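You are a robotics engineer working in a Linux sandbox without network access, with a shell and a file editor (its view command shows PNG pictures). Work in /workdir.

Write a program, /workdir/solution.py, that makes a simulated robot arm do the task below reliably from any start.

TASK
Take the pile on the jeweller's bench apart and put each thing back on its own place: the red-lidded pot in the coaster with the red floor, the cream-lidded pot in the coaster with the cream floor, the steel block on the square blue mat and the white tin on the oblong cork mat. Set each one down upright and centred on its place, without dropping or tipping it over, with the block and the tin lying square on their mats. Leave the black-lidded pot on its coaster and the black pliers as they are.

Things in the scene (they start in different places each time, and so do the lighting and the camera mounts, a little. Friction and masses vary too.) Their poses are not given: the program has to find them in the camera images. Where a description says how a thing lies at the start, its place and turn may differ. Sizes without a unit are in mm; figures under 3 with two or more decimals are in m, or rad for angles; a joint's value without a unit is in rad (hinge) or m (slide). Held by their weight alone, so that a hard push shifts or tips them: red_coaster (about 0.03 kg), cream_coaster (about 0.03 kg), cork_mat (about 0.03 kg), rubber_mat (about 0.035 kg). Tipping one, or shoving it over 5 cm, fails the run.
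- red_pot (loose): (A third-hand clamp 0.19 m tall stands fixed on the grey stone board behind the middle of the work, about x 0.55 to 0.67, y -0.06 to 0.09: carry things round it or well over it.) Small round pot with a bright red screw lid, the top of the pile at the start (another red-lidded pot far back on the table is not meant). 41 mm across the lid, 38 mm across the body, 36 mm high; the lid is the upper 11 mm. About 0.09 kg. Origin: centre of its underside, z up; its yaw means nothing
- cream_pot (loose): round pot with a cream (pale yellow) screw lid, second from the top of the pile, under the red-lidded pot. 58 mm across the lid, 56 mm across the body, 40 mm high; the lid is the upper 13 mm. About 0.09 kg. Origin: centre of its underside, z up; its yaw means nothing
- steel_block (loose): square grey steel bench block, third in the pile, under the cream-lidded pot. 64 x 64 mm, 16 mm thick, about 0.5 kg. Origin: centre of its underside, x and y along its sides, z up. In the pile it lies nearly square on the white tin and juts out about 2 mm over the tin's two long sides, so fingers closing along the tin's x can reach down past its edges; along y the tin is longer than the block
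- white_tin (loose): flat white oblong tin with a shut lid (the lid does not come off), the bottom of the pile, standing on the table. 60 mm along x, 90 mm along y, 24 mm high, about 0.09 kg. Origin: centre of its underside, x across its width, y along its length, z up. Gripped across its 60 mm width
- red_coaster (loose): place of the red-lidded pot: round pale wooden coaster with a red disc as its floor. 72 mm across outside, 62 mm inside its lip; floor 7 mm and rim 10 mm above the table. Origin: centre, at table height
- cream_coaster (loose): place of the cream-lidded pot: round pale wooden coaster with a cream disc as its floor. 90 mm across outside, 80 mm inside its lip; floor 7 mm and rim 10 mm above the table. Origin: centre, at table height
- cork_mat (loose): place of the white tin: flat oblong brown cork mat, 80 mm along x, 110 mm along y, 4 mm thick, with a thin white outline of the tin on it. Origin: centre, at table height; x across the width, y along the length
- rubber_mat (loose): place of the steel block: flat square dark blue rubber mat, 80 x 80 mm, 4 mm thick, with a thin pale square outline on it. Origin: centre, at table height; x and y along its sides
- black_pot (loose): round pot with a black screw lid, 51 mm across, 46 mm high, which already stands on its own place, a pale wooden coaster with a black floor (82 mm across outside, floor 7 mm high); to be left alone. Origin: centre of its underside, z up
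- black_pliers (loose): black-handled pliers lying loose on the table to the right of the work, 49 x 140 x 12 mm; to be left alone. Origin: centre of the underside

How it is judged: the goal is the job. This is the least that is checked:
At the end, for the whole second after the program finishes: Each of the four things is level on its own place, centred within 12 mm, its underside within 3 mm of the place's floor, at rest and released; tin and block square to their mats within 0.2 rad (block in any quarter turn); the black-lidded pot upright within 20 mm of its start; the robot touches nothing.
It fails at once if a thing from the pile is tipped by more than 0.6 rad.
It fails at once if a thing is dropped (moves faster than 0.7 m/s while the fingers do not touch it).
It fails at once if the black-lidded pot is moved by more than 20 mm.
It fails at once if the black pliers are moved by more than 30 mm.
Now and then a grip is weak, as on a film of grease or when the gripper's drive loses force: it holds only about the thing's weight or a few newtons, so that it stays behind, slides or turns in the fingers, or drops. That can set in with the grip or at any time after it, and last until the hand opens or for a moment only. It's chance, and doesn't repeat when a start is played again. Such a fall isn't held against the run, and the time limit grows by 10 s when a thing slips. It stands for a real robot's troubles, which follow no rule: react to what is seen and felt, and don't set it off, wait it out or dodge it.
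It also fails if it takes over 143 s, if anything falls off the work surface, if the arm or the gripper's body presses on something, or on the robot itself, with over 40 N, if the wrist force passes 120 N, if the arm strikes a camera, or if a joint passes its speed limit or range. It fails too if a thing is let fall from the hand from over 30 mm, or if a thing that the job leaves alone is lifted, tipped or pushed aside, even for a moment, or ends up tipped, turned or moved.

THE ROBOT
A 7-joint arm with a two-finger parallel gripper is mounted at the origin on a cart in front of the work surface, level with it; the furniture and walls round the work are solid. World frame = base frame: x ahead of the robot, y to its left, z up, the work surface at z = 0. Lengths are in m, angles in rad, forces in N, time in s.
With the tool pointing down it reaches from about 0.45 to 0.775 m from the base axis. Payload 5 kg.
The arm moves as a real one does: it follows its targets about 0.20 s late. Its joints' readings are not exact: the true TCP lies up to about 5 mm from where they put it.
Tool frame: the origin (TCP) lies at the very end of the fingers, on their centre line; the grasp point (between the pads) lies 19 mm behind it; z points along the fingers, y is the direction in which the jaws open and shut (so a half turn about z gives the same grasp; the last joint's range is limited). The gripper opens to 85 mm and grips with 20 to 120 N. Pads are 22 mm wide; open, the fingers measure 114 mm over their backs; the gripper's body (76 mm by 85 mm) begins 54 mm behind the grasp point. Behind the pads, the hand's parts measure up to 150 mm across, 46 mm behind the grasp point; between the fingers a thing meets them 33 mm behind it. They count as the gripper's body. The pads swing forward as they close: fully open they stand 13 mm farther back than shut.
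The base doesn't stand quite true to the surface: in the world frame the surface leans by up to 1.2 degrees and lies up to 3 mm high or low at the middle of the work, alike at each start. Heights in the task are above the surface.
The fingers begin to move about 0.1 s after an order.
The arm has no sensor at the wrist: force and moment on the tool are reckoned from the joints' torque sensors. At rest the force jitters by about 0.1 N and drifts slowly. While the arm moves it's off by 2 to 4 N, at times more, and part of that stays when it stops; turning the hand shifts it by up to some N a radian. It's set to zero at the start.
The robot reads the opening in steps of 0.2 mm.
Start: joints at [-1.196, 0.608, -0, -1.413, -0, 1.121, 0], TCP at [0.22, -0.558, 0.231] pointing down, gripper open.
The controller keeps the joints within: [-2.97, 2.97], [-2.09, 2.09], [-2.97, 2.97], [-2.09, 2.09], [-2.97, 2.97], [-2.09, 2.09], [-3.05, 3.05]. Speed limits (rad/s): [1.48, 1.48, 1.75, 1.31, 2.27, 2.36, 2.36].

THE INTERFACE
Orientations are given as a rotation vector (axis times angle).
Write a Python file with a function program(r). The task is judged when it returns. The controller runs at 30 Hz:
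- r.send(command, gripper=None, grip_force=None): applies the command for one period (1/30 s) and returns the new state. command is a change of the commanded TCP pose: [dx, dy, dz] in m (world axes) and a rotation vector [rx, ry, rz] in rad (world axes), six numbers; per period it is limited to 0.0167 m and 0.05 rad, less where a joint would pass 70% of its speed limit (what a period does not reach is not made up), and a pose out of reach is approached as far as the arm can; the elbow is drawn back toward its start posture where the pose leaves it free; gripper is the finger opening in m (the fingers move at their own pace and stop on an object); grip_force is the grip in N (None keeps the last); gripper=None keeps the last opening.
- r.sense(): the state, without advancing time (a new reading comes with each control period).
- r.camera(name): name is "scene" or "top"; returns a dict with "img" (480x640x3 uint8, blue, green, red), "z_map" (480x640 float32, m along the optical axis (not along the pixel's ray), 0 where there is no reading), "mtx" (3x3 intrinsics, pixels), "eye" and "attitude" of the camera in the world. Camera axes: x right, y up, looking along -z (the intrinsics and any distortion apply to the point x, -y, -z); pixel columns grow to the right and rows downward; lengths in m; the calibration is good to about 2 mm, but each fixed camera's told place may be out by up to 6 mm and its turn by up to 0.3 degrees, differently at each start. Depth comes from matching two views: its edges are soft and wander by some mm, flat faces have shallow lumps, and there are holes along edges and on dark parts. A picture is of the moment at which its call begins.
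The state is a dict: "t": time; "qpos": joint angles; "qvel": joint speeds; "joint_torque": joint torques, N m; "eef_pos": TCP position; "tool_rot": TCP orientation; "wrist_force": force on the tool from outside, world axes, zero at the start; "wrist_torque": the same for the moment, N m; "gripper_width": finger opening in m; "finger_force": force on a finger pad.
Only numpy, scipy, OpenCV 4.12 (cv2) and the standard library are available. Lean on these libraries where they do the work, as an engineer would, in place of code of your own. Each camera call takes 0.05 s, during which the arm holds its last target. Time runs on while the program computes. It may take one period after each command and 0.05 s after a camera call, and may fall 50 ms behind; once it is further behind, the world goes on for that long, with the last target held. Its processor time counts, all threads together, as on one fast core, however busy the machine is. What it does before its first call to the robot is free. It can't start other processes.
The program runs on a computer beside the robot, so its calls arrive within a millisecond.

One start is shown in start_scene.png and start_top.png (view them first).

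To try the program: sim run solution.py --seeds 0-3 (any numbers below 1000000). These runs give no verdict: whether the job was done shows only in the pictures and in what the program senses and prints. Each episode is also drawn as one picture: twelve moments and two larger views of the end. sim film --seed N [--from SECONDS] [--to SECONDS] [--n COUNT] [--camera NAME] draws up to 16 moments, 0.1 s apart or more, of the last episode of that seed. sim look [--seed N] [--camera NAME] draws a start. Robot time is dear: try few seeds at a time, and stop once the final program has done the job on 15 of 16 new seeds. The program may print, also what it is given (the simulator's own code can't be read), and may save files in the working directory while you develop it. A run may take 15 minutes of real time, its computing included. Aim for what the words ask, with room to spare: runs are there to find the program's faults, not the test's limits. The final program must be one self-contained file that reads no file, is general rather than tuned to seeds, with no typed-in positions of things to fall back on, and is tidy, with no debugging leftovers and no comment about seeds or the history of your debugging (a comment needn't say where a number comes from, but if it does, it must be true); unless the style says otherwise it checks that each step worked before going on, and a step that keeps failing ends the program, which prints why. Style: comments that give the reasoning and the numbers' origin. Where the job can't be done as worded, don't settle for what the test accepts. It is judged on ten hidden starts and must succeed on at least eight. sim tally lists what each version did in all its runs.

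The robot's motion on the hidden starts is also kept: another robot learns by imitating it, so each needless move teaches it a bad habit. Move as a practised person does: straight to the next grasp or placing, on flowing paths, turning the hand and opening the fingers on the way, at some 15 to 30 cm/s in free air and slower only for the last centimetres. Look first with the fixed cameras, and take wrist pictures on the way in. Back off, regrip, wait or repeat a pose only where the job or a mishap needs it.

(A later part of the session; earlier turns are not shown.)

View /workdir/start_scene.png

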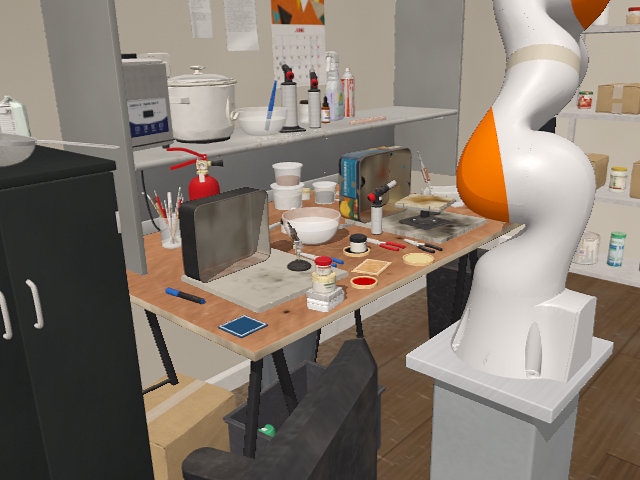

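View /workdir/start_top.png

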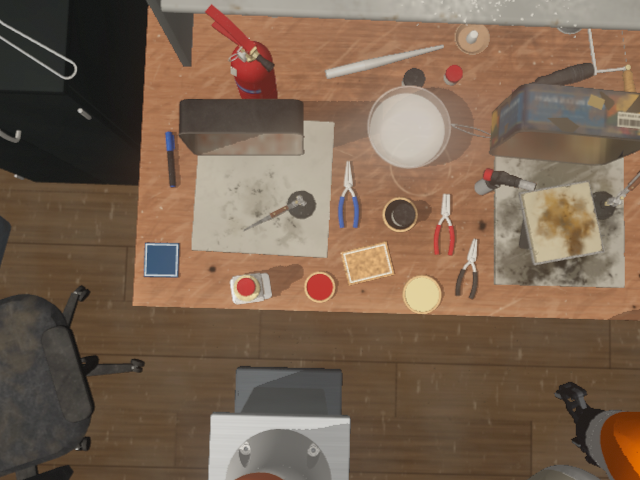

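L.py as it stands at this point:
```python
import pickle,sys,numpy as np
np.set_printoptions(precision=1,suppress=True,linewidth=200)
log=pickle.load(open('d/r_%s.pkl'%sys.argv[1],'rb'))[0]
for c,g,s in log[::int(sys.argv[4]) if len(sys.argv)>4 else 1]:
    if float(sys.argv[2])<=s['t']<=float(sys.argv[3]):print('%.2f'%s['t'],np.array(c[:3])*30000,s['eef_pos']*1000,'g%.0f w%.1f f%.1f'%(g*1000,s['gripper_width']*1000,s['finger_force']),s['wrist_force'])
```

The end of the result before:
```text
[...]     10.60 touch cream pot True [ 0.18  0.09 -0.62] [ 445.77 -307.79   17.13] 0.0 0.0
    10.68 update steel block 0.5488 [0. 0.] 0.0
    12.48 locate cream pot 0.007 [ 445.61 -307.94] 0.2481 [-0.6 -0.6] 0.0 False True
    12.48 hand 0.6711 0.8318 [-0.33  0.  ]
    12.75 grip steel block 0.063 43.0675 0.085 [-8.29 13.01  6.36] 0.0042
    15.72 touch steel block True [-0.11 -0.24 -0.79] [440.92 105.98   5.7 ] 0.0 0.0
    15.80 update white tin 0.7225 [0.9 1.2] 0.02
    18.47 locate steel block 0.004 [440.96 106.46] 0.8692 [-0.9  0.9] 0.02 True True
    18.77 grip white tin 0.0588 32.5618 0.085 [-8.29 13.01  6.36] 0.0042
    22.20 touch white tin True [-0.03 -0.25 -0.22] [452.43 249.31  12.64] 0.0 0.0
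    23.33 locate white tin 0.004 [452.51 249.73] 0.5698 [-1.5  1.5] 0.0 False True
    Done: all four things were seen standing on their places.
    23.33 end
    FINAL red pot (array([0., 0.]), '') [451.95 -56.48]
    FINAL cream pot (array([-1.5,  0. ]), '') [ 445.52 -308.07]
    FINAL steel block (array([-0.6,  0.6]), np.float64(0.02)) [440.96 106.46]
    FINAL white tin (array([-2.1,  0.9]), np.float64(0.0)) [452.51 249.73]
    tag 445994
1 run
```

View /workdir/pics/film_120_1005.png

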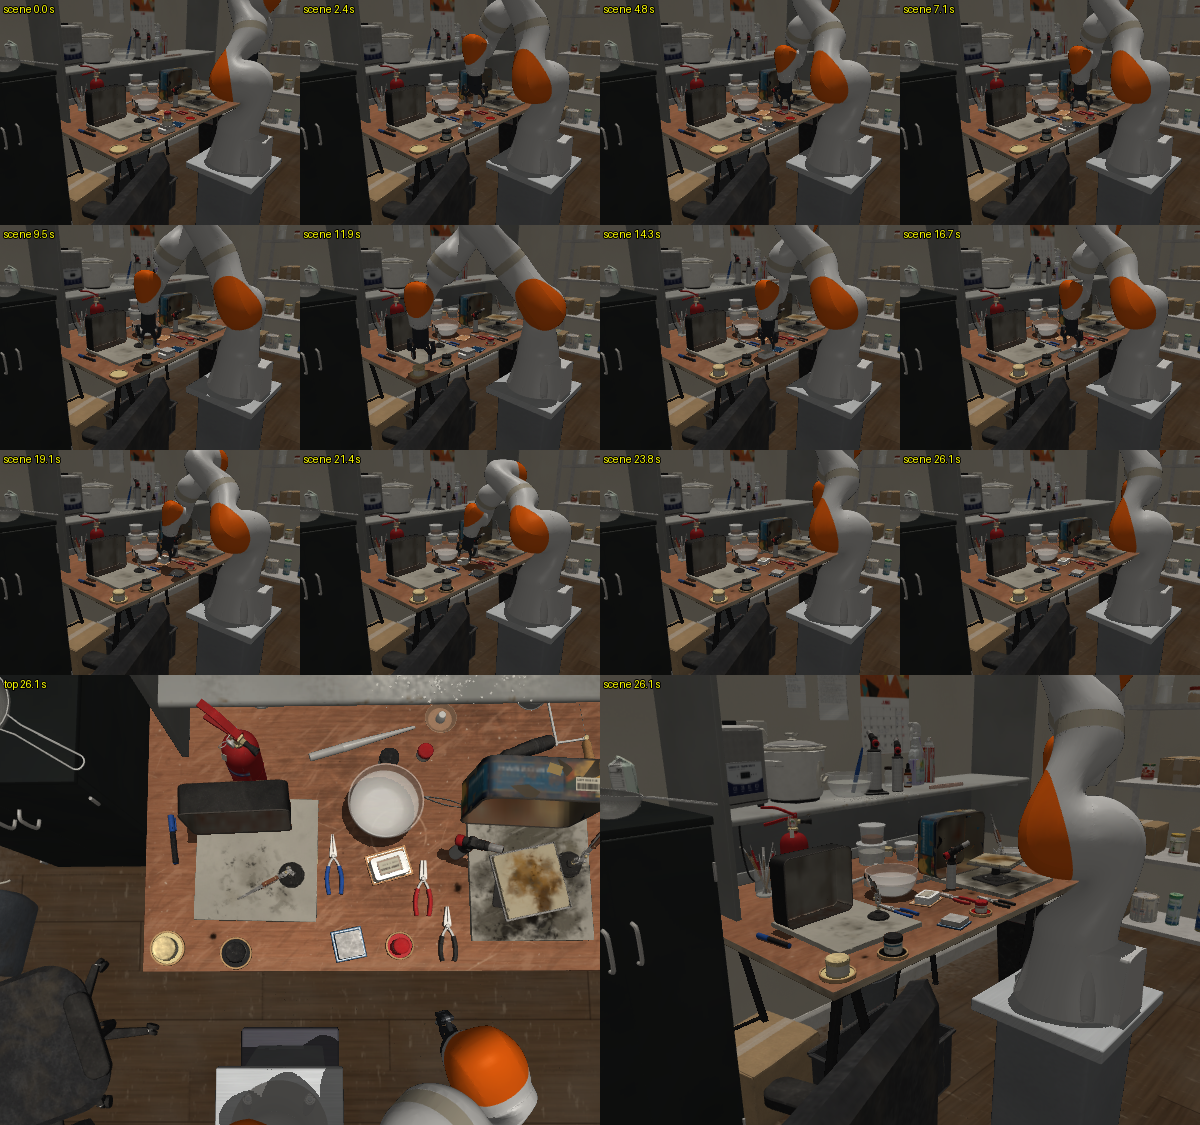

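```bash
cd /workdir && cat p2.py | head -420
```

```bash
cd /workdir && cat p2.py | tail -n +421; cat L.py; python3 L.py 426059 14.3 16.5
```

```text
# ---------------------------------------------------------------- the bench

REACH = (0.40, 0.78)                                # the stated reach, and a thing's width nearer
CLAMP = ((0.55, -0.06), (0.67, 0.09), 0.19)         # as given; too thin for the depth pictures
GRID = 2 * MM                                       # cell of the map in which things are first looked for
CELLS = np.stack(np.meshgrid(np.arange(0.3, 0.82, GRID), np.arange(-0.6, 0.6, GRID), indexing="ij"), -1)


def within_reach(xy):
    radius = np.linalg.norm(xy, axis=-1)
    return (radius > REACH[0]) & (radius < REACH[1]) & (xy[..., 0] > 0.3)


def fit_plane(points):
    """The plane through most of the points."""
    design = np.c_[points[:, :2], np.ones(len(points))]
    return least_squares(lambda p: design @ p - points[:, 2], np.zeros(3), jac=lambda p: design,
                         loss="cauchy", f_scale=4 * MM).x


class Bench:
    """Where the surface, the things and their places are, in the frame of the arm's readings."""

    def __init__(self, robot):
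        self.robot = robot
        self.things, self.places = make_items()
        self.place = dict(zip(self.things, self.places))
        self.told, self.cameras = {}, {}        # as the cameras report themselves, and as adjusted
        self.first = {}                         # each camera's picture at the start
        self.hand_sightings = []                # (camera's name, world point, pixel)
        self.marks = []                         # (height, pixel in top, pixel in scene) of the places
        self.unknowns = np.zeros(17)            # see calibrate()
        self.depth_bias = 0.0                   # how much too high the top camera's depth puts the surface
        self.plane = self.seen_plane = None     # the surface as adjusted, and as the depth shows it
        self.fixtures = self.bare = None        # see map_fixtures()

    def look(self, name):
        shot = self.robot.camera(name)
        if name not in self.told:
            rot = Rotation.from_rotvec(shot["attitude"]).as_matrix()
            self.told[name] = self.cameras[name] = Camera(np.array(shot["mtx"]), np.array(shot["eye"]), rot)
            self.first[name] = shot["img"]
        return View(self.cameras[name], shot["img"], shot["z_map"], self.first[name])

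    def survey(self):
        """Find everything from the start pose, where the arm hides none of the work."""
        state = self.robot.sense()
        top, scene = self.look("top"), self.look("scene")
        points, colours = top.cloud()
        level = within_reach(points[:, :2]) & (np.abs(points[:, 2]) < 30 * MM)
        wood = [np.median(h) for h in hues(colours[level])]
        level &= np.abs(hues(colours)[0] - wood[0]) < 0.1
        self.plane = self.seen_plane = fit_plane(points[level][::4])
        self.unknowns[14:] = self.plane
        self.find_items(top, wood)
        for place in self.places:
            # Seen at a slant, the cameras' errors stretch to some 40 mm along the surface.
            score, xy, _ = fit_outline(scene, self.plane, place, 45 * MM)
            if score > 0.45:        # else largely hidden behind the pile or the black pot
                self.marks.append((place.top, top.camera.project(lift_to(self.plane, place.xy, place.top)),
                                   scene.camera.project(lift_to(self.plane, xy, place.top))))
        self.calibrate("top", sight_hand(top, state))
        self.map_fixtures(replace(top, camera=self.cameras["top"]))
        # The first pictures serve as background from now on, so the pile is painted over with wood.
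        for name, camera in self.cameras.items():
            self.first[name] = self.first[name].copy()
            for thing in self.things:
                ring, normals = thing.outline(32)
                rim = thing.xy + (ring + 3 * MM * normals) @ turn2d(thing.yaw).T
                solid = np.vstack([lift_to(self.plane, rim, h) for h in (thing.base, thing.top + 2 * MM)])
                fill_hull(self.first[name], camera.project(solid), np.median(colours[level], 0).tolist())

    def chart(self, view):
        """Over CELLS as seen from above: colour, and height by the depth."""
        colour, front = view.sample(lift_to(self.plane, CELLS))
        return colour, cv2.medianBlur(np.nan_to_num(front - np.float32(self.depth_bias)), 5)

    def find_items(self, view, wood):
        """Colour gives each item's rough place, its outline the exact one."""
        colour, height = self.chart(view)
        # Hues count from the wood's, which takes out the colour of the light.
        redder, yellower = (h - w for h, w in zip(hues(colour), wood))
        free = within_reach(CELLS) & (height > -30 * MM)

        def spot(item, mask, allowed, reach):
            """Try the spots where a disc of the item's area best fills the mask and stands alone in it."""
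            radius = np.sqrt(np.prod(item.half) * (4 / np.pi if item.symmetry else 1.0)) / GRID
            r = np.hypot(*np.ogrid[-40:41, -40:41])
            inner, outer = r < radius, (r > radius + 3) & (r < radius + 8)
            fill = allowed * cv2.filter2D(np.float32(mask), -1, inner / inner.sum() - outer / outer.sum())
            for _ in range(3):
                cell = CELLS[np.unravel_index(fill.argmax(), fill.shape)]
                item.xy = meet(view.camera, view.camera.project(lift_to(self.plane, cell)), self.plane, item.top)
                score, item.xy, item.yaw = fit_outline(view, self.plane, item, reach, item.symmetry / 2)
                away = np.linalg.norm(CELLS - cell, axis=-1)
                LOG("spot", item.name, fill.max(), score)
                if score > 0.32:        # true fits score from 0.4 up, wrong ones about 0.2
                    return away > 60 * MM
                fill[away < 40 * MM] = 0
            raise Failure(f"the {item.name} is not to be seen")

        def refine(item, reach, turn=0.0):
            score, item.xy, item.yaw = fit_outline(view, self.plane, item, reach, turn)
            LOG("spot", item.name, 0, score)
            if score < 0.15:
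                raise Failure(f"the outline of the {item.name} does not show in the pile")

        red, cream, block, tin = self.things
        for upper, lower in ((block, tin), (cream, block), (red, cream)):
            upper.base = lower.top
        free &= spot(red, redder > 0.25, free & (np.abs(height - red.top) < 35 * MM), 5 * MM)
        cream.xy = red.xy
        refine(cream, 10 * MM)
        tin.xy = cream.xy
        refine(tin, 14 * MM, np.pi / 2)
        # The block's ends barely show on the tin, so it is sought only close to its two neighbours.
        block.xy, block.yaw = (cream.xy + tin.xy) / 2, tin.yaw
        refine(block, 3 * MM, 0.1)

        # The hue limits lie between the values measured for these colours under differing lights.
        free &= height < 25 * MM
        golden, blue = yellower - redder, redder + yellower < -0.7
        masks = (redder > 0.25, (golden > 0.02) & (redder < -0.15) & (yellower < 0.02) & ~blue & (colour.max(2) > 95),
                 blue, (golden > 0.07) & (yellower > -0.02))
        for place, mask in zip(self.places, masks):
            free &= spot(place, mask, free, (12 if place.symmetry else 5) * MM)

    def calibrate(self, name, sighting):
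        """Take in a sighting of the hand: adjust cameras and surface to all that was seen, and move the items along.

        Unknowns: each camera's shift and turn (0..11); a twist of the arm's readings about
        the base's axis (12); the depth's bias (13); the surface (14..16).  Each is divided by
        its likely size, mostly about half the task's bound; a fit is good to half a pixel.
        """
        if sighting is None:
            print(f"the {name} camera does not show the hand clearly; going on with the calibration so far")
        else:
            self.hand_sightings.append((name, *sighting))
        corners = lift_to(self.seen_plane, np.array([(x, y) for x in (0.42, 0.72) for y in (-0.35, 0.35)]))
        in_camera = (corners - self.told["top"].eye) @ self.told["top"].rot
        spread = np.r_[np.tile([3 * MM] * 3 + [0.002] * 3, 2), 0.007, 6 * MM]

        def unpack(p):
            return {"top": self.told["top"].corrected(p[:6], p[12]),
                    "scene": self.told["scene"].corrected(p[6:12], p[12])}, p[14:]

        def misfit(pixels):
            miss = pixels / 0.5
            return miss / (1 + miss @ miss / 100) ** 0.3        # a wrong fit counts for less

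        def residuals(p):
            cameras, plane = unpack(p)
            seen = cameras["top"].eye + in_camera @ cameras["top"].rot.T
            out = [p[:14] / spread, [plane @ [0.5, 0, 1] / (4 * MM)],
                   (seen[:, 2] - lift_to(plane, seen[:, :2], p[13])[:, 2]) / (1.5 * MM)]
            out += [misfit(cameras[by].project(point) - pixel) for by, point, pixel in self.hand_sightings]
            for height, above, aside in self.marks:
                point = lift_to(plane, meet(cameras["top"], above, plane, height), height)
                out.append(misfit(cameras["scene"].project(point) - aside))
            return np.concatenate(out)

        self.unknowns = least_squares(residuals, self.unknowns, x_scale=MM, method="lm", ftol=1e-3).x
        cameras, plane = unpack(self.unknowns)
        for item in self.things + self.places:
            pixel = self.cameras["top"].project(lift_to(self.plane, item.xy, item.top))
            item.xy = meet(cameras["top"], pixel, plane, item.top)
        self.cameras, self.plane, self.depth_bias = cameras, plane, self.unknowns[13]

    def seen_from_above(self, thing):
        """The thing as chart() shows it: its top thrown onto the surface along the camera's rays."""
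        camera = self.cameras["top"]
        return replace(thing, xy=meet(camera, camera.project(lift_to(self.plane, thing.xy, thing.top)), self.plane, 0))

    def map_fixtures(self, view):
        """Note what stands on the bench apart from the pile: as a chart of heights, and as points (x, y, height)."""
        self.bare = np.maximum(self.chart(view)[1], 0)
        for thing in self.things:
            self.bare[self.seen_from_above(thing).distance(CELLS) < 22 * MM] = 0

        points, _ = view.cloud()
        points[:, 2] -= lift_to(self.plane, points[:, :2], self.depth_bias)[:, 2]
        radius = np.linalg.norm(points[:, :2], axis=1)
        # Under 28 mm the depth's lumps pass for things; nearer than x = 0.38 or above 0.4 is the arm itself.
        points = points[(points[:, 0] > 0.38) & (radius < REACH[1] + 0.1) & (points[:, 2] > 28 * MM)
                        & (points[:, 2] < 0.4) & (self.things[-1].distance(points[:, :2]) > 22 * MM)]
        points = points[np.argsort(-points[:, 2])]      # keep the highest in each 8 mm square
        points = points[np.unique(np.floor(points[:, :2] / (8 * MM)), axis=0, return_index=True)[1]]
        low, high, tall = CLAMP
        clamp = [(x, y, tall) for x in np.linspace(low[0], high[0], 7) for y in np.linspace(low[1], high[1], 11)]
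        self.fixtures = np.vstack([points, clamp])

    def obstacles(self, but=()):
        """World points on the tops of the fixtures and of the things."""
        points = [self.fixtures]
        for thing in self.things:
            if thing not in but:
                ring = thing.xy + thing.outline(24)[0] @ turn2d(thing.yaw).T
                points.append(np.c_[ring, np.full(len(ring), thing.top)])
        points = np.vstack(points)
        return lift_to(self.plane, points[:, :2], points[:, 2])

    def shows(self, view, item):
        """Whether no nearer thing hides the item's top from this view."""
        ring, normals = item.outline(24)
        rim = item.xy + np.stack([ring * 0.5, ring + 3 * MM * normals]) @ turn2d(item.yaw).T
        front = view.sample(lift_to(self.plane, rim, item.top))[1]
        return np.mean(front > 70 * MM) < 0.1 and np.mean(np.isnan(front)) < 0.6

    def update(self, top, item, reach, turn):
        """Correct the pose of an uncovered item from above, if its outline shows near where it is thought to be."""
        covered = any(t.top > item.top and item.distance(t.xy) < t.half[1] + 5 * MM for t in self.things)
        if not covered and self.shows(top, item):
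            score, xy, yaw = fit_outline(top, self.plane, item, reach, turn)
            LOG("update", item.name, score, (xy - item.xy) * 1000, yaw - item.yaw)
            if score > 0.35:
                item.xy, item.yaw = xy, yaw

    def locate(self, top, scene, thing, place, reach, turn):
        """A copy of the thing at the pose where it is seen standing upright near its present one, or None."""
        scorers = [body_scorer(view, self.plane, thing, reach) for view in (top, scene)]
        if thing.base > 12 * MM:        # on the pile or the stone, grey stands on grey: the outline must help
            scorers += [outline_scorer(view, self.plane, thing, reach) for view in (top, scene)]
        score, xy, yaw = best_pose(scorers, thing, reach, turn)
        found = replace(thing, xy=xy, yaw=yaw)
        LOG("locate", thing.name, thing.base, thing.xy * 1000, score, (xy - thing.xy) * 1000, yaw - thing.yaw, self.shows(top, found), self.shows(scene, found))
        # Upright and in free view, things score about 0.6 to 0.9; toppled ones under 0.25.
        if score > 0.4:
            return found
        if score < -0.1 or place.distance(xy) > 0:
            return None
        # On its own place less must do: the hand may hide it from one camera, and a lid seen from above
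        # over a floor of its own colour scores 0.  It must show well in one view, or stand out in the depth.
        clearest = max(scorer(xy, yaw, np.zeros((1, 2)))[0] for scorer in scorers)
        middle = lift_to(self.plane, xy + 0.3 * found.outline(24)[0][None], thing.base + thing.tall / 2)
        risen = self.shows(top, found) and np.mean(top.sample(middle)[1] > self.depth_bias) > 0.5
        return found if clearest > 0.25 or risen else None

    def search(self, thing):
        """Look for a thing that may be anywhere, and set its pose.  False if it is not seen standing upright."""
        top, scene = self.look("top"), self.look("scene")
        # The depth's lumps differ from picture to picture, so three are taken together.
        height = np.median([self.chart(view)[1] for view in (top, self.look("top"), self.look("top"))], 0)
        known = self.bare.copy()
        others = [other for other in self.things if other is not thing]
        for other in others:
            inside = self.seen_from_above(other).distance(CELLS) < 3 * MM
            known[inside] = np.maximum(known[inside], other.top)
        # The arm, and the rims of tall fixtures, would pass for something new.
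        unclear = cv2.dilate(np.uint8((height > 0.15) | (self.bare > 30 * MM)), np.ones((9, 9))) > 0
        extra = np.clip(height - cv2.GaussianBlur(known, (0, 0), 5 * MM / GRID), 0, thing.tall) * ~unclear
        extra = cv2.GaussianBlur(extra, (0, 0), 0.6 * thing.half[0] / GRID) * within_reach(CELLS)

        for _ in range(3):
            peak = np.unravel_index(extra.argmax(), extra.shape)
            if extra[peak] < 0.3 * thing.tall:
                break
            extra[np.linalg.norm(CELLS - CELLS[peak], axis=-1) < 50 * MM] = 0
            pixel = top.camera.project(lift_to(self.plane, CELLS[peak]))
            # It rests on the highest item under its middle, or else on the wood or the 15 mm stone board.
            base = max([15 * MM * (self.bare[peak] > 9 * MM)] + [
                item.top for item in others + self.places
                if item.distance(meet(top.camera, pixel, self.plane, item.top + thing.tall)) < 5 * MM])
            guess = replace(thing, base=base, xy=meet(top.camera, pixel, self.plane, base + thing.tall))
            found = self.locate(top, scene, guess, self.place[thing], 12 * MM, thing.symmetry / 2)
            if found is not None:
                thing.xy, thing.yaw, thing.base = found.xy, found.yaw, found.base
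                for place in self.places:       # in falling it may have pushed one
                    self.update(top, place, 20 * MM, 0.2)
                return True
        return False


# ---------------------------------------------------------------- the hand's room

OPEN = 85 * MM
MARGIN = 12 * MM        # sideways, for the depth's soft edges and the arm's lag
HEADROOM = 22 * MM      # under the hand and its load; a load can sag by less than this before it is lost
# The depth misses the clear rim of the bowl at the back: by the colour pictures it stands some
# 25 mm over the water, and up to about 12 mm nearer than the depth puts the water's edge.
UNSEEN = 30 * MM
ROOM = 86 * MM          # needed from the TCP along the jaws: 70 for the links, those 12, and 4 to spare


def pad_rise(opening):
    """How far the fingertips stand back from the TCP (13 mm when open; the rest measured in pictures)."""
    return np.interp(opening, [0, 0.041, 0.064, OPEN], [0, 1.5 * MM, 6 * MM, 13 * MM])


def hand_boxes(opening):
    """The hand as boxes (half thickness, half width along the jaws, z of the underside above the TCP)."""
    rise = pad_rise(opening)
    return [(11 * MM, opening / 2 + 15 * MM, rise),                         # fingers
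            (20 * MM, max(opening / 2 + 33 * MM, 68 * MM), rise + 40 * MM),     # links
            (38 * MM, 43 * MM, 73 * MM),                                    # body
            (60 * MM, 60 * MM, 165 * MM)]                                   # wrist


def side_gaps(points, xy, yaw, box):
    """Level distances [pose, point] from a box of the hand, at several poses, to the points; negative inside."""
    dx, dy = points[:, 0] - xy[:, :1], points[:, 1] - xy[:, 1:]
    cos, sin = np.cos(yaw)[:, None], np.sin(yaw)[:, None]
    across, along = np.abs(dx * cos + dy * sin) - box[0], np.abs(dy * cos - dx * sin) - box[1]
    return np.hypot(np.maximum(across, 0), np.maximum(along, 0)) + np.minimum(np.maximum(across, along), 0)


def choose_yaw(options, present, tcp, opening, points):
    """Of the hand's possible turns at a pose, the nearest that has room and keeps the last joint in range."""
    options = options[np.abs(options - np.arctan2(tcp[1], tcp[0])) < 2.7]
    cost = np.abs(options - present)
    for box in hand_boxes(opening):
        high = points[points[:, 2] + UNSEEN * (box[2] > 40 * MM) > tcp[2] + box[2]]
        gap = side_gaps(high, np.tile(tcp[:2], (len(options), 1)), options, box).min(1, initial=25 * MM)
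        cost -= gap / (10 * MM)         # up to 25 mm, each 10 mm of room is worth a radian's turn
    return options[cost.argmin()]


def room_along_jaws(tcp, yaw, points):
    """How far from the TCP the nearest point lies that the links could meet along the jaws, and on which side (+-1)."""
    across, along = ((points[:, :2] - tcp[:2]) @ turn2d(yaw)).T
    along = along[(np.abs(across) < 25 * MM) & (points[:, 2] + UNSEEN > tcp[2] + 45 * MM)]
    nearest = min(along, key=abs, default=1.0)
    return abs(nearest), np.sign(nearest)


def resample(line, step):
    """Rows at even steps along a polyline whose length lies in its first three columns."""
    run = np.r_[0, np.cumsum(np.linalg.norm(np.diff(line[:, :3], axis=0), axis=1))]
    at = np.linspace(0, run[-1], int(run[-1] / step) + 3)
    return np.stack([np.interp(at, run, column) for column in line.T], 1)


def rounded(line, radius, step):
    """The polyline with its corners rounded off and its ends kept."""
    line = resample(line, step)
    pad = int(4 * radius / step) + 1
    return gaussian_filter1d(np.pad(line, ((pad, pad), (0, 0)), "reflect", reflect_type="odd"),
                             radius / step, axis=0)[pad:-pad]


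def plan_arc(start, goal, leave, arrive, boxes, points):
    """Poses from start to goal: straight up to z = leave, clear over the points, straight down from z = arrive.

    Of the straight way and the ways round the clamp's two front corners, the shortest is taken.
    """
    (front, right), (_, left), _ = CLAMP
    bends = sorted([(front - 0.11, right - 0.05), (front - 0.11, left + 0.05)], key=lambda b: abs(b[1] - start[1]))
    bends = [b for b in bends if (b[1] - start[1]) * (b[1] - goal[1]) < 0]
    blend = 18 * MM         # rounding cuts a right angle by 0.4 of this, well within HEADROOM
    best = None
    for via in [[]] + [[b] for b in bends] + [bends] * (len(bends) == 2):
        track = resample(np.array([(*p[:2], 0) for p in (start, *via, goal)]), 10 * MM)
        # A chord across the bench would pass nearer the base than the arm can fold.
        radius = np.linalg.norm(track, axis=1, keepdims=True)
        track *= np.maximum(1, min(0.44, radius[0, 0], radius[-1, 0]) / radius)
        track = rounded(track, 50 * MM, 10 * MM)[:, :2]
        run = np.r_[0, np.cumsum(np.linalg.norm(np.diff(track, axis=0), axis=1) + 1e-6)]
        angles = start[3:] + np.outer(0.5 - 0.5 * np.cos(np.pi * run / run[-1]), goal[3:] - start[3:])
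        near = points[np.all((points[:, :2] > track.min(0) - 0.11) & (points[:, :2] < track.max(0) + 0.11), axis=1)]
        # The least height anywhere clears the pliers, the coasters and the stone board.
        z = np.full(len(track), 15 * MM + HEADROOM - min(box[2] for box in boxes))
        for box in boxes:
            over = np.where(side_gaps(near, track, angles[:, 0], box) < MARGIN, near[:, 2] + HEADROOM - box[2], 0)
            z = np.maximum(z, over.max(1, initial=0))
        z[0], z[-1] = max(z[0], leave + blend, start[2]), max(z[-1], arrive + blend, goal[2])
        # A string pulled taut over these heights rises and falls once only.
        hull = np.sort(ConvexHull(np.c_[np.r_[run, 0, run[-1]], np.r_[z, -1, -1]], qhull_options="QbB").vertices)[:-2]
        line = np.vstack([start, np.c_[track, np.interp(run, run[hull], z[hull]), angles], goal])
        length = np.linalg.norm(np.diff(line[:, :3], axis=0), axis=1).sum()
        if best is None or length < best[0]:
            best = (length, line)
    return rounded(best[1], blend, MM)


# ---------------------------------------------------------------- the arm

PERIOD = 1 / 30
SPEED = 0.28            # m/s in free air
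ACCELERATION = 0.9      # m/s^2, along the path and in bends
CREEP = 7 * MM          # per s, for touching down: the arm is stiff (some 40 N/mm) and stops late
BUMP = 10.0             # N: well above the 2 to 4 N that the force reading is off in motion
# Joints 1, 2, 4, 6 and 7, kept under the 0.7 of their limits at which the controller drops motion.
JOINT_SPEEDS = 0.6 * np.array([1.48, 1.48, 1.31, 2.36, 2.36])


def joint_angles(path):
    """Roughly, joints 1, 2, 4, 6 and 7 along a path (a KUKA iiwa's link lengths, which fit the start pose)."""
    shoulder_z, upper, fore, hand = 0.36, 0.42, 0.40, 0.30
    yaw, lean = path[:, 3:].T
    wrist = path[:, :3] + hand * np.c_[np.sin(yaw) * np.sin(lean), -np.cos(yaw) * np.sin(lean), np.cos(lean)]
    out, up = np.hypot(wrist[:, 0], wrist[:, 1]), wrist[:, 2] - shoulder_z
    bend = np.arccos(np.clip((out ** 2 + up ** 2 - upper ** 2 - fore ** 2) / (2 * upper * fore), -1, 1))
    shoulder = np.arctan2(out, up) - np.arctan2(fore * np.sin(bend), upper + fore * np.cos(bend))
    base = np.arctan2(wrist[:, 1], wrist[:, 0])
    return np.c_[base, shoulder, bend, shoulder + bend, base - yaw]


def timed(path, end_speed=30 * MM, end_length=0.0):
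    """The path's poses at the controller's rate; its last end_length goes at end_speed."""
    steps = np.diff(path[:, :3], axis=0)
    length = np.linalg.norm(steps, axis=1) + 1e-9
    left = np.cumsum(length[::-1])[::-1] - length / 2
    curvature = np.linalg.norm(np.gradient(steps / length[:, None], axis=0), axis=1) / length
    speed = np.minimum(SPEED, np.sqrt(ACCELERATION / (curvature + 1e-6)))
    speed = np.minimum(speed, length / (np.abs(np.diff(joint_angles(path), axis=0)) / JOINT_SPEEDS + 1e-9).max(1))
    # Slowing with the way left: a load that has sagged in the fingers still lands softly.
    speed = np.minimum(speed, end_speed + 4.5 * np.maximum(left - end_length, 0))
    for order in (range(len(speed)), reversed(range(len(speed)))):
        last = 0.0
        for i in order:
            last = speed[i] = min(speed[i], np.sqrt(last ** 2 + 2 * ACCELERATION * length[i]))
    time = np.r_[0, np.cumsum(length / speed)]
    at = np.arange(1, np.ceil(time[-1] / PERIOD) + 1) * PERIOD
    return np.stack([np.interp(at, time, column) for column in path.T], 1)


class Arm:
    """Keeps count of the commanded pose, since the robot takes only changes of it.

    A pose is (x, y, z, yaw, lean): the tool points down, but for a lean about its own x.
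    """
```

```text

    def __init__(self, robot):
        self.robot = robot
        self.state = robot.sense()
        self.attitude = Rotation.from_rotvec(self.state["tool_rot"])
        axes = self.attitude.as_matrix()
        self.pose = np.r_[self.state["eef_pos"], np.arctan2(axes[1, 0], axes[0, 0]), 0.0]
        self.opening = OPEN
        self.pushes = []        # the latest upward forces on the tool

    @property
    def tcp(self):
        return np.array(self.state["eef_pos"])

    @property
    def width(self):
        return self.state["gripper_width"]

    def step(self, pose=None, grip_force=None):
        pose = self.pose if pose is None else pose
        attitude = Rotation.from_euler("xz", [np.pi + pose[4], pose[3]])
        move = pose[:3] - self.pose[:3]
        move *= min(1, 16 * MM / (np.linalg.norm(move) + 1e-9))
        self.state = self.robot.send([*move, *(attitude * self.attitude.inv()).as_rotvec()],
                                     gripper=self.opening, grip_force=grip_force)
        self.pose, self.attitude = np.r_[self.pose[:3] + move, pose[3:]], attitude
        self.pushes = self.pushes[-9:] + [self.state["wrist_force"][2]]

    def felt(self, force):
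        """Whether the upward force has just risen by this much; only a rise tells, as the reading's zero wanders."""
        return self.pushes[-1] - np.median(self.pushes) > force

    def halt(self):
        """Take back the lead that the command has downward, so that the arm stops sinking."""
        self.step(np.r_[self.pose[:2], max(self.pose[2], self.tcp[2] + 0.3 * MM), self.pose[3:]])

    def recoil(self):
        """After a bump or a loss: stop, get off upward, and let the force die down."""
        clear = np.r_[self.pose[:2], max(self.pose[2], self.tcp[2] + 10 * MM), self.pose[3:]]
        for _ in range(10):
            self.step(clear)

    def settle(self, within):
        """Wait for the lagging arm to come this close to its command.  False if it meets something or stays off."""
        goal = self.pose
        for waited in range(50):
            if np.linalg.norm(self.tcp - goal[:3]) < within:
                return True
            if waited == 20:        # four lags on: the controller has dropped a part of the command
                self.pose = np.r_[self.tcp, goal[3:]]
                self.attitude = Rotation.from_rotvec(self.state["tool_rot"])
            self.step(goal)
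            if self.felt(BUMP):
                break
        self.recoil()
        return False

    def fingers(self, opening):
        """Move the fingers, and wait until they have arrived or are stopped."""
        self.opening = opening
        widths, rest = [], np.median(self.pushes)
        for _ in range(40):
            # The pads swing forward as they close: give way if that presses them on something.
            self.step(self.pose + [0, 0, MM * (min(self.pushes[-2:]) > rest + 2.5 * BUMP), 0, 0])
            widths.append(self.width)
            if abs(self.width - opening) < 2 * MM or (len(widths) > 5 and np.ptp(widths[-3:]) < 0.3 * MM):
                break


# ---------------------------------------------------------------- the job

# Per thing: how far below its top the fingertips reach, and the grip in N.  The tips stay
# above its underside, so they touch neither what it lies on nor its place.  The grips hold
# many times the weight, but are kept low so that a hard landing can give in the fingers.
GRASPS = {"red pot": (22 * MM, 25), "cream pot": (23 * MM, 25),
          "steel block": (12 * MM, 40), "white tin": (16 * MM, 30)}
TURNS = np.arange(-12, 13)          # multiples of a turning step, from which the hand's yaw is chosen
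TRIES = 4
RELEASE = 11 * MM                   # the fingers open by only this much until they are clear above
CENTRED, SQUARE = 8 * MM, 0.13      # a thing seen farther off than this is set down again


class Job:
    def __init__(self, robot):
        self.bench, self.arm = Bench(robot), Arm(robot)
        self.home = self.arm.pose
        self.leave = 0.0        # z up to which the hand must rise upright from where it is
        self.tries = dict.fromkeys(self.bench.things, 0)
        self.unchecked = []     # things set down but not yet seen standing on their places

    def run(self):
        self.bench.survey()
        for thing in self.bench.things:
            self.bring(thing)
        while self.unchecked:
            self.withdraw()
            self.check(self.bench.look("top"), self.bench.look("scene"))
            if self.unchecked:      # hidden from here, or off its place
                thing = self.unchecked.pop(0)
                self.find(thing, thing.xy)
                if not self.in_place(thing):
                    self.bring(thing)
        print("Done: all four things were seen standing on their places.")

    def bring(self, thing):
        """Move a thing to its place, looking for it again after each mishap."""
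        while True:
            self.tries[thing] += 1
            if self.tries[thing] > TRIES:
                raise Failure(f"the {thing.name} is not on its place after {TRIES} tries")
            mishap = self.pick(thing) or self.put(thing)
            if not mishap:
                self.unchecked.append(thing)
                return
            print(f"{self.arm.state['t']:.1f} s, {thing.name}: {mishap}; looking for it")
            # It may have knocked those that were set down before.
            self.unchecked = [other for other in self.bench.things if self.tries[other] and other is not thing]
            self.find(thing, self.arm.tcp[:2])
            if self.in_place(thing):
                return

    def in_place(self, thing, seen=None):
        """Whether the thing, or a new sighting of it, stands centred and square on its place."""
        seen, place = seen or thing, self.bench.place[thing]
        miss = np.linalg.norm(seen.xy - place.xy)
        askew = abs(wrap(seen.yaw - place.yaw, thing.symmetry)) if thing.symmetry else 0.0
        print(f"{thing.name}: seen {miss / MM:.1f} mm and {askew:.2f} rad off its place")
        return miss < CENTRED and askew < SQUARE and abs(seen.base - place.top) < MM

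    def check(self, top, scene):
        """Strike off the things that these pictures show standing on their places."""
        for thing in list(self.unchecked):
            if self.bench.shows(top, thing) or self.bench.shows(scene, thing):
                seen = self.bench.locate(top, scene, thing, self.bench.place[thing], 15 * MM, 0.2)
                if seen is not None and self.in_place(thing, seen):
                    self.unchecked.remove(thing)

    def travel(self, goal, arrive=0.0, opening=OPEN, ending=()):
        """Move the empty hand to a pose, opening it on the way.  False if it bumps into something."""
        arm = self.arm
        path = plan_arc(arm.pose, goal, self.leave, arrive, hand_boxes(opening), self.bench.obstacles())
        for pose in timed(path, *ending):
            if arm.tcp[2] > self.leave - 5 * MM or np.linalg.norm(arm.tcp[:2] - path[0, :2]) > 10 * MM:
                arm.opening = opening
            arm.step(pose)
            if arm.felt(BUMP):
                arm.recoil()
                return False
        self.leave = 0.0
        return arm.settle(2 * MM)

    def find(self, thing, near):
        """Swing the arm out of both cameras' way, to the right of where the thing should be, and look for it."""
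        bearing = max(np.arctan2(near[1], near[0]) - 0.6, -1.2)
        aside = np.array([0.45 * np.cos(bearing), 0.45 * np.sin(bearing), 0.16])
        for spot in (aside, self.home[:3]):         # from the start pose all the bench is seen
            facing = np.arctan2(spot[1], spot[0])
            if not self.travel(np.r_[spot, np.clip(self.arm.pose[3], facing - 2.6, facing + 2.6), 0.0]):
                raise Failure("the hand met something on its way out of the cameras' view")
            if self.bench.search(thing):
                return
        raise Failure(f"the {thing.name} is not to be seen standing upright within reach")

    def pick(self, thing):
        """Go to the thing and grip it across its x.  Returns what went wrong, if anything."""
        arm, bench = self.arm, self.bench
        depth, force = GRASPS[thing.name]
        width = 2 * thing.half[0]
        tcp = lift_to(bench.plane, thing.xy, thing.top - depth - pad_rise(width))
        stack = [other for other in bench.things if other.distance(thing.xy) < 0]
        points = bench.obstacles(but=stack)
        options = arm.pose[3] + TURNS * np.pi / 12
        if thing.symmetry:
            options = thing.yaw + np.pi / 2 + TURNS * thing.symmetry
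            tin = bench.things[-1]
            if tin in stack:        # only across the tin is there room beside the block
                options = options[np.abs(wrap(options - np.pi / 2 - tin.yaw, np.pi)) <= np.pi / 4]
        yaw = choose_yaw(options, arm.pose[3], tcp, OPEN, points)
        room = room_along_jaws(tcp, yaw, points)[0]
        # Wide open, the links stand 5 mm farther out than ROOM allows for.
        opening = np.clip(OPEN + 2 * (room - ROOM - 5 * MM), width + 13 * MM, OPEN)
        if self.tries[thing] > 1 and thing.symmetry and room < ROOM - 14 * MM:
            raise Failure(f"the {thing.name} lies too close to something tall to be gripped again")
        ending = ()
        if max(self.tries.values()) > 1:
            # After a fall, poses are less sure: the fingertips pass its top, and any close neighbour's, slowly.
            close = side_gaps(points, tcp[None, :2], np.array([yaw]), hand_boxes(opening)[0])[0] < MARGIN
            ending = (25 * MM, (points[close, 2] - tcp[2]).max(initial=depth))
        arrived = self.travel(np.r_[tcp, yaw, 0.0], tcp[2] + depth, opening, ending)
        self.leave = lift_to(bench.plane, thing.xy, thing.top)[2]
        if not arrived:
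            return "the open fingers did not get down round it"

        # The hand is open and still: the moment for pictures.  They are worked on while the fingers close.
        state, scene = bench.robot.sense(), bench.look("scene")
        arm.opening = 0.0
        arm.step(grip_force=force)
        if self.tries[thing] == 1:
            if self.unchecked:
                self.check(bench.look("top"), scene)
            if opening == OPEN and thing.base > 20 * MM:        # lower down, its neighbours hide the fingers
                bench.calibrate("scene", sight_hand(scene, state))
        arm.fingers(0.0)
        LOG("grip", thing.name, arm.width, arm.state["finger_force"], opening, bench.plane * 1000, bench.unknowns[12])
        if not -5 * MM < arm.width - width < 3 * MM:        # a good grip reads up to 2.5 mm under the size
            gripped = arm.width
            arm.fingers(opening)
            return f"the fingers stopped at {gripped / MM:.0f} mm"
        return None

    def set_down_pose(self, thing, hang):
        """The hand's pose at which the thing, whose underside is `hang` below the TCP, meets its place."""
        arm, bench, place = self.arm, self.bench, self.bench.place[thing]
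        tcp = lift_to(bench.plane, place.xy, place.top + hang)
        points = bench.obstacles(but=[thing])
        options = (place.yaw + np.pi / 2 + TURNS * thing.symmetry if thing.symmetry
                   else arm.pose[3] + TURNS * np.pi / 12)
        yaw = choose_yaw(options, arm.pose[3], tcp, arm.width + RELEASE, points)
        across, along = turn2d(yaw).T
        # The jaws have centred it one way; the other way it sits where it was seen.
        tcp[:2] -= across * ((thing.xy - arm.tcp[:2]) @ turn2d(arm.pose[3])[:, 0])

        # The tin has only one grip.  If its mat lies too near the bowl for the links, the hand leans
        # away about the tin's near lower edge, which draws the links back 70 mm a radian; at 0.25 rad
        # they also rise over the rim.
        room, side = room_along_jaws(tcp, yaw, points)
        lean = side * np.clip((ROOM - room) / (70 * MM), 0, 0.25) if thing.symmetry else 0.0
        from_edge = np.array([side * thing.half[0], hang])
        shift, rise = turn2d(lean) @ from_edge - from_edge
        return np.r_[tcp[:2] + shift * along, tcp[2] + rise, yaw, lean]

    def put(self, thing):
        """Carry the gripped thing to its place and set it down.  Returns what went wrong, if anything."""
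        arm, bench, place = self.arm, self.bench, self.bench.place[thing]
        held = arm.width
        hang = arm.tcp[2] - lift_to(bench.plane, thing.xy, thing.base)[2]
        goal = self.set_down_pose(thing, hang)
        overrun = 9 * MM        # aimed this far below the expected floor; the touch ends the move
        boxes = hand_boxes(held) + [(thing.half[1], thing.half[0], -hang)]
        path = plan_arc(arm.pose, goal - [0, 0, overrun, 0, 0], arm.pose[2] + 20 * MM, goal[2] + 15 * MM,
                        boxes, bench.obstacles(but=[thing]))
        touched = False
        for pose in timed(path, CREEP, overrun + MM):
            before = arm.tcp[2]
            arm.step(pose)
            # Little finger force alone is no loss, as a weak grip may still hold: the fingers must have closed in.
            if arm.width < held - (3 if arm.state["finger_force"] < 0.1 else 8) * MM:
                arm.opening = held + RELEASE
                self.leave = arm.tcp[2] + thing.tall - hang
                arm.recoil()
                return "it slipped out of the fingers"
            off = arm.tcp - goal[:3]
            sinking = pose[2] < arm.tcp[2] < before + 0.05 * MM
            # In the slow last stretch the force reading is steady to about 1 N.
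            if sinking and np.linalg.norm(off[:2]) < 15 * MM and arm.felt(2.5 if off[2] < 15 * MM else 6):
                touched = True
                break
        LOG("touch", thing.name, touched, off * 1000, arm.tcp * 1000, arm.width - held, goal[4])

        thing.xy, thing.base, thing.yaw = place.xy, place.top, goal[3] - np.pi / 2
        self.let_go(held, gently=abs(goal[4]) > 0.02)
        self.leave = lift_to(bench.plane, thing.xy, thing.top)[2]
        if not touched:
            return "it was not felt to meet its place"
        if off[2] > 8 * MM:
            return f"it met its place {off[2] / MM:.0f} mm early, so it has shifted in the fingers"
        return None

    def let_go(self, held, gently):
        arm = self.arm
        arm.opening = held + (MM if gently else RELEASE)
        arm.halt()
        if gently:      # a thing that stands on one edge is let down between the slowly parting pads
            for extra in np.linspace(MM, RELEASE, 14):
                arm.opening = held + extra
                arm.step()
        # While the fingers open, look at the thing that this one has uncovered.
        following = next((thing for thing, tries in self.tries.items() if not tries), None)
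        if following is not None:
            # Sought any wider, the block's faint ends would be confused with the tin's.
            reach = 4 * MM if following.name == "steel block" else 10 * MM
            self.bench.update(self.bench.look("top"), following, reach, 0.15)
        arm.fingers(held + RELEASE)

    def withdraw(self):
        """Rise off the last thing, far enough for the scene camera to see past the fingers."""
        start = self.arm.pose
        if start[2] < 0.1:
            line = np.array([start, np.r_[start[:2], 0.05, start[3:]], np.r_[start[:2], 0.11, start[3], 0.0]])
            for pose in timed(rounded(line, 5 * MM, MM)):
                self.arm.step(pose)
            self.arm.settle(8 * MM)


def program(r):
    try:
        Job(r).run()
    except Failure as failure:
        print(f"Stopped: {failure}.")
import pickle,sys,numpy as np
np.set_printoptions(precision=1,suppress=True,linewidth=200)
log=pickle.load(open('d/r_%s.pkl'%sys.argv[1],'rb'))[0]
for c,g,s in log[::int(sys.argv[4]) if len(sys.argv)>4 else 1]:
    if float(sys.argv[2])<=s['t']<=float(sys.argv[3]):print('%.2f'%s['t'],np.array(c[:3])*30000,s['eef_pos']*1000,'g%.0f w%.1f f%.1f'%(g*1000,s['gripper_width']*1000,s['finger_force']),s['wrist_force'])
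14.32 [  7.1 -37.2 154.3] [436.1 -54.7  26.8] g0 w63.0 f45.5 [-0.5  1.8 -7.7]
14.36 [ 10.2 -53.2 116.8] [436.1 -54.9  29.1] g0 w63.0 f45.5 [-0.6  1.8 -7.9]
14.39 [ 13.  -67.8  82.8] [436.2 -55.3  32.1] g0 w63.0 f45.5 [-0.4  2.2 -6.9]
14.43 [ 16.5 -86.1  58.6] [436.4 -55.8  35.5] g0 w63.0 f45.5 [-0.8  2.8 -6.1]
14.46 [  21.7 -113.4   37.8] [436.6 -56.7  38.9] g0 w63.0 f45.5 [-0.9  2.1 -5.1]
14.49 [  28.2 -147.4   15.5] [437.  -57.9  42.2] g0 w63.0 f45.5 [-1.   2.1 -4.8]
14.53 [  34.1 -177.8   -6.7] [437.4 -59.5  45.2] g0 w63.0 f45.5 [-0.8  2.5 -4.4]
14.56 [  39.5 -206.2  -24.7] [437.8 -61.8  47.8] g0 w63.0 f45.5 [-0.3  2.4 -4.2]
14.59 [  44.9 -234.3  -37.9] [438.4 -64.8  49.8] g0 w63.0 f45.5 [-0.7  2.9 -4.4]
14.62 [  50.2 -261.9  -47.1] [439.2 -68.4  51.3] g0 w63.0 f45.5 [-0.6  3.2 -4.6]
14.66 [  51.8 -270.5  -50.6] [440.1 -72.9  52.3] g0 w63.0 f45.5 [-1.   3.4 -4.3]
14.69 [  51.8 -270.2  -52.1] [441.2 -78.2  52.7] g0 w63.0 f45.5 [-0.8  4.  -4.1]
14.72 [  51.7 -269.7  -54.9] [442.5 -84.2  52.6] g0 w63.0 f45.6 [ 0.3  3.3 -4.4]
14.76 [  51.4 -268.5  -60.1] [443.8 -91.   52.2] g0 w63.0 f45.6 [-0.5  2.8 -2.5]
14.79 [  48.  -250.7  -65.6] [445.3 -98.3  51.3] g0 w62.8 f44.3 [-0.   1.6 -2.5]
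14.82 [  41.8 -218.2  -71.7] [ 446.8 -106.    50.3] g0 w62.3 f56.1 [-1.   2.1 -5.2]
14.86 [  35.  -182.9  -81.4] [ 448.5 -114.    49. ] g0 w62.3 f56.1 [ 0.4 -0.1 -4.7]
14.89 [  27.6 -144.1  -92. ] [ 450.1 -122.    47.4] g0 w62.3 f56.1 [ 1.  -0.1 -4.9]
14.93 [  20.7 -107.9 -101.9] [ 451.6 -129.9   45.7] g0 w62.3 f56.1 [ 1.1  0.1 -5.2]
14.96 [  14.5  -75.6 -106.2] [ 453.  -137.3   43.7] g0 w62.3 f56.1 [ 0.5 -0.5 -4.5]
14.99 [   9.4  -49.1 -101.2] [ 454.2 -144.1   41.4] g0 w62.3 f56.1 [ 0.7 -0.2 -4.8]
15.03 [  6.  -31.5 -91.8] [ 455.3 -150.1   38.8] g0 w62.3 f56.1 [ 0.4 -1.  -4.8]
15.06 [  3.9 -20.5 -81.1] [ 456.2 -155.3   36.1] g0 w62.3 f56.1 [-0.2 -1.2 -4.4]
15.09 [  2.6 -13.5 -70.7] [ 456.9 -159.6   33.2] g0 w62.3 f56.1 [-0.2 -0.7 -5.4]
15.12 [  1.8  -9.3 -61.4] [ 457.5 -163.2   30.3] g0 w62.3 f56.1 [-0.3 -0.7 -5.7]
15.16 [  1.2  -6.5 -52.9] [ 457.9 -166.    27.4] g0 w62.3 f56.1 [-1.  -0.9 -5.8]
15.19 [  0.9  -4.6 -45.6] [ 458.2 -168.2   24.6] g0 w62.3 f56.1 [-0.9 -0.7 -6.3]
15.22 [  0.7  -3.4 -39.5] [ 458.5 -169.9   22.1] g0 w62.3 f56.1 [-0.4 -0.4 -6.5]
15.26 [  0.5  -2.6 -34.1] [ 458.7 -171.3   19.7] g0 w62.3 f56.1 [-0.1 -0.6 -6.4]
15.29 [  0.4  -1.9 -29.2] [ 458.9 -172.3   17.5] g0 w62.3 f56.1 [ 0.  -0.1 -6.1]
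15.32 [  0.3  -1.5 -25.3] [ 459.  -173.1   15.5] g0 w62.3 f56.1 [ 0.3  0.  -6.1]
15.36 [  0.2  -1.1 -21.2] [ 459.  -173.7   13.8] g0 w62.3 f56.1 [ 0.1  0.2 -6.2]
15.39 [  0.2  -0.9 -18.5] [ 459.1 -174.2   12.2] g0 w62.3 f56.1 [ 0.3  0.2 -5.9]
15.43 [  0.2  -0.8 -16.7] [ 459.1 -174.5   10.8] g0 w62.3 f56.1 [ 0.5  0.4 -5.7]
15.46 [  0.1  -0.6 -12.9] [ 459.2 -174.8    9.6] g0 w62.3 f56.1 [ 0.6  0.7 -5.4]
15.49 [  0.1  -0.5 -12.4] [ 459.2 -175.     8.5] g0 w62.3 f56.3 [ 0.2  1.3 -3.7]
15.53 [  0.1  -0.4 -10. ] [ 459.3 -175.1    7.8] g0 w62.3 f64.0 [-12.7   9.7  67.4]
15.56 [  0.    0.  128.6] [ 459.4 -175.1    7.6] g74 w62.3 f67.3 [-20.4  13.8  99.1]
15.64 [ 0.  0. 30.] [ 459.4 -175.1    7.6] g74 w63.7 f14.2 [-10.9   8.5  21.7]
15.68 [ 0.  0. 30.] [ 459.6 -175.4    7.2] g74 w68.0 f0.0 [1.3 0.7 0.4]
15.71 [0. 0. 0.] [ 459.6 -175.6    7.3] g74 w72.7 f0.0 [0.4 1.1 0.9]
15.74 [-1.1  6.2 44.9] [ 459.6 -175.6    7.6] g74 w74.0 f0.0 [0.4 0.9 1.3]
15.78 [-1.9 10.7 73. ] [ 459.5 -175.6    8.1] g74 w74.1 f0.0 [0.5 1.  0.8]
15.81 [ -3.2  17.6 102.3] [ 459.5 -175.6    8.8] g74 w74.1 f0.0 [0.4 1.  0.9]
15.84 [ -5.7  31.1 129.8] [ 459.5 -175.5    9.7] g74 w74.1 f0.0 [0.6 0.5 0.3]
15.88 [ -9.9  54.1 137. ] [ 459.4 -175.4   11. ] g74 w74.1 f0.0 [ 0.7  0.2 -0. ]
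15.91 [-12.8  70.1 104.2] [ 459.3 -175.1   12.8] g74 w74.1 f0.0 [ 1.  -0.4 -0. ]
15.94 [-16.3  89.3  80.1] [ 459.2 -174.5   15.2] g74 w74.1 f0.0 [ 0.8 -0.1 -0.2]
15.97 [-21.4 117.2  62.3] [ 459.1 -173.7   17.9] g85 w74.1 f0.0 [ 0.9 -0.5 -0.1]
16.01 [-28.1 153.6  45.4] [ 458.9 -172.5   20.8] g85 w74.1 f0.0 [ 1.1 -0.7  0.1]
16.04 [-34.3 187.8  27.9] [ 458.7 -170.9   23.7] g85 w74.1 f0.0 [ 1.3 -0.7  0.5]
16.07 [-40.1 219.   14.4] [ 458.3 -168.5   26.4] g85 w77.6 f0.0 [ 0.7 -1.   0.5]
16.11 [-45.5 249.    6.1] [ 457.8 -165.5   28.8] g85 w82.0 f0.0 [ 0.8 -1.2  0.6]
16.14 [-50.  273.2   2.3] [ 457.2 -161.6   30.9] g85 w84.7 f0.0 [ 0.9 -1.9  0.4]
16.18 [-49.9 273.    0.9] [ 456.4 -156.9   32.6] g85 w84.9 f0.0 [ 0.5 -1.6  0.6]
16.21 [-49.  268.    0.6] [ 455.4 -151.2   33.9] g85 w84.9 f0.0 [ 0.9 -0.3  0.4]
16.24 [-49.5 270.7   0.2] [ 454.3 -144.8   34.9] g85 w84.9 f0.0 [ 0.6 -0.4  0.7]
16.27 [-49.8 272.2  -1.2] [ 453.1 -137.6   35.7] g85 w84.9 f0.0 [ 0.6 -0.6  1.4]
16.31 [-45.2 246.9  -5.4] [ 451.9 -130.    36.2] g85 w84.9 f0.0 [ 1.1 -0.2 -0. ]
16.34 [-39.7 216.9 -14.1] [ 450.5 -122.    36.6] g85 w84.9 f0.0 [0.9 1.  0. ]
16.38 [-34.  185.7 -27.9] [ 449.1 -113.8   36.9] g85 w84.9 f0.0 [-0.1  1.5 -0.6]
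16.41 [-27.7 151.2 -45.7] [ 447.6 -105.6   37. ] g85 w84.9 f0.0 [-0.1  1.7 -0.3]
16.44 [-21.  115.  -62.6] [446.2 -97.7  37. ] g85 w84.9 f0.0 [0.4 1.6 0. ]
16.48 [-16.   87.7 -80.5] [444.9 -90.3  36.7] g85 w84.9 f0.0 [ 0.7  1.  -0.1]
```

```bash
cd /workdir && python3 - <<'E'
s=open('p2.py').read()
s=s.replace("""    # Slowing with the way left: a load that has sagged in the fingers still lands softly.
    speed = np.minimum(speed, end_speed + 4.5 * np.maximum(left - end_length, 0))
""","""    # Slowing with the way left, most in the last centimetre, where a load that has sagged in the fingers lands.
    left = np.clip(left - end_length, 0, 0.1)
    speed = np.minimum(speed, np.minimum(end_speed + 4.5 * left, end_speed * np.exp(left / (7 * MM))))
""")
s=s.replace('"steel block": (12 * MM, 40)','"steel block": (12 * MM, 30)')
s=s.replace("the arm is stiff (some 40 N/mm) and stops late","the arm is stiff (40 to 90 N/mm) and stops late")
open('p2.py','w').write(s)
E
cat p1.py p2.py tail.py > dev.py; cat p1.py p2.py | grep -v '^ *LOG(' > solution.py; python3 -m pyflakes solution.py; awk 'length>120' solution.py; sim run solution.py --seeds 1008-1015
```

```text
seed 1008: ran (28.04 s, 0.47 s of it while the program computed)
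  peaks (forces smoothed over 0.04 s; joint_speed as a share of its limit): {'wrist_N': 24.7, 'joint_speed': 0.6}
  printed:
    red pot: seen 0.9 mm and 0.00 rad off its place
    cream pot: seen 0.0 mm and 0.00 rad off its place
    steel block: seen 0.7 mm and 0.02 rad off its place
    white tin: seen 5.1 mm and 0.00 rad off its place
    Done: all four things were seen standing on their places.
seed 1009: ran (23.42 s, 0.26 s of it while the program computed)
  peaks (forces smoothed over 0.04 s; joint_speed as a share of its limit): {'wrist_N': 40.13, 'joint_speed': 0.6}
  printed:
    red pot: seen 2.1 mm and 0.00 rad off its place
    cream pot: seen 0.0 mm and 0.00 rad off its place
    steel block: seen 0.6 mm and 0.01 rad off its place
    white tin: seen 4.0 mm and 0.03 rad off its place
    Done: all four things were seen standing on their places.
seed 1010: ran (36.92 s, 0.33 s of it while the program computed)
  peaks (forces smoothed over 0.04 s; joint_speed as a share of its limit): {'wrist_N': 61.62, 'joint_speed': 0.6}
  printed:
    red pot: seen 1.1 mm and 0.00 rad off its place
    cream pot: seen 8.7 mm and 0.00 rad off its place
    cream pot: seen 8.7 mm and 0.00 rad off its place
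    steel block: seen 0.0 mm and 0.00 rad off its place
    cream pot: seen 8.7 mm and 0.00 rad off its place
    white tin: seen 1.5 mm and 0.00 rad off its place
    cream pot: seen 8.5 mm and 0.00 rad off its place
    cream pot: seen 8.3 mm and 0.00 rad off its place
    cream pot: seen 1.1 mm and 0.00 rad off its place
    Done: all four things were seen standing on their places.
seed 1011: ran (32.27 s, 0.62 s of it while the program computed)
  peaks (forces smoothed over 0.04 s; joint_speed as a share of its limit): {'wrist_N': 32.85, 'joint_speed': 0.54}
  printed:
    red pot: seen 3.9 mm and 0.00 rad off its place
    cream pot: seen 4.7 mm and 0.00 rad off its place
    13.9 s, steel block: it slipped out of the fingers; looking for it
    steel block: seen 421.8 mm and 0.25 rad off its place
    red pot: seen 4.3 mm and 0.00 rad off its place
    cream pot: seen 4.7 mm and 0.00 rad off its place
    steel block: seen 5.6 mm and 0.01 rad off its place
    white tin: seen 7.5 mm and 0.00 rad off its place
    Done: all four things were seen standing on their places.
seed 1012: ran (26.44 s, 0.17 s of it while the program computed)
  peaks (forces smoothed over 0.04 s; joint_speed as a share of its limit): {'wrist_N': 32.74, 'joint_speed': 0.6}
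  printed:
    red pot: seen 2.3 mm and 0.00 rad off its place
    cream pot: seen 0.8 mm and 0.00 rad off its place
    steel block: seen 3.7 mm and 0.01 rad off its place
    white tin: seen 3.4 mm and 0.01 rad off its place
    Done: all four things were seen standing on their places.
seed 1013: ran (29.16 s, 0.91 s of it while the program computed)
  peaks (forces smoothed over 0.04 s; joint_speed as a share of its limit): {'wrist_N': 26.98, 'joint_speed': 0.59}
  printed:
    red pot: seen 3.4 mm and 0.00 rad off its place
    cream pot: seen 10.7 mm and 0.00 rad off its place
    cream pot: seen 4.8 mm and 0.00 rad off its place
    steel block: seen 1.5 mm and 0.01 rad off its place
    18.9 s, white tin: it slipped out of the fingers; looking for it
    white tin: seen 270.5 mm and 0.38 rad off its place
    red pot: seen 3.2 mm and 0.00 rad off its place
    cream pot: seen 1.5 mm and 0.00 rad off its place
    steel block: seen 1.5 mm and 0.01 rad off its place
    white tin: seen 0.0 mm and 0.00 rad off its place
    Done: all four things were seen standing on their places.
seed 1014: ran (23.77 s, 0.37 s of it while the program computed)
  peaks (forces smoothed over 0.04 s; joint_speed as a share of its limit): {'wrist_N': 34.17, 'joint_speed': 0.45}
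  printed:
    red pot: seen 2.8 mm and 0.00 rad off its place
    cream pot: seen 1.8 mm and 0.00 rad off its place
    steel block: seen 1.3 mm and 0.02 rad off its place
    white tin: seen 3.4 mm and 0.03 rad off its place
    Done: all four things were seen standing on their places.
seed 1015: ran (28.79 s, 0.39 s of it while the program computed)
  peaks (forces smoothed over 0.04 s; joint_speed as a share of its limit): {'wrist_N': 26.42, 'joint_speed': 0.6}
  printed:
    red pot: seen 2.2 mm and 0.00 rad off its place
    cream pot: seen 0.0 mm and 0.00 rad off its place
    steel block: seen 1.5 mm and 0.00 rad off its place
    white tin: seen 2.6 mm and 0.04 rad off its place
    Done: all four things were seen standing on their places.
seed 1008 drawn, picture: /workdir/pics/film_131_1008.png
seed 1009 drawn, picture: /workdir/pics/film_131_1009.png
seed 1010 drawn, picture: /workdir/pics/film_131_1010.png
seed 1011 drawn, picture: /workdir/pics/film_131_1011.png
seed 1012 drawn, picture: /workdir/pics/film_131_1012.png
seed 1013 drawn, picture: /workdir/pics/film_131_1013.png
seed 1014 drawn, picture: /workdir/pics/film_131_1014.png
seed 1015 drawn, picture: /workdir/pics/film_131_1015.png
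8 run
```

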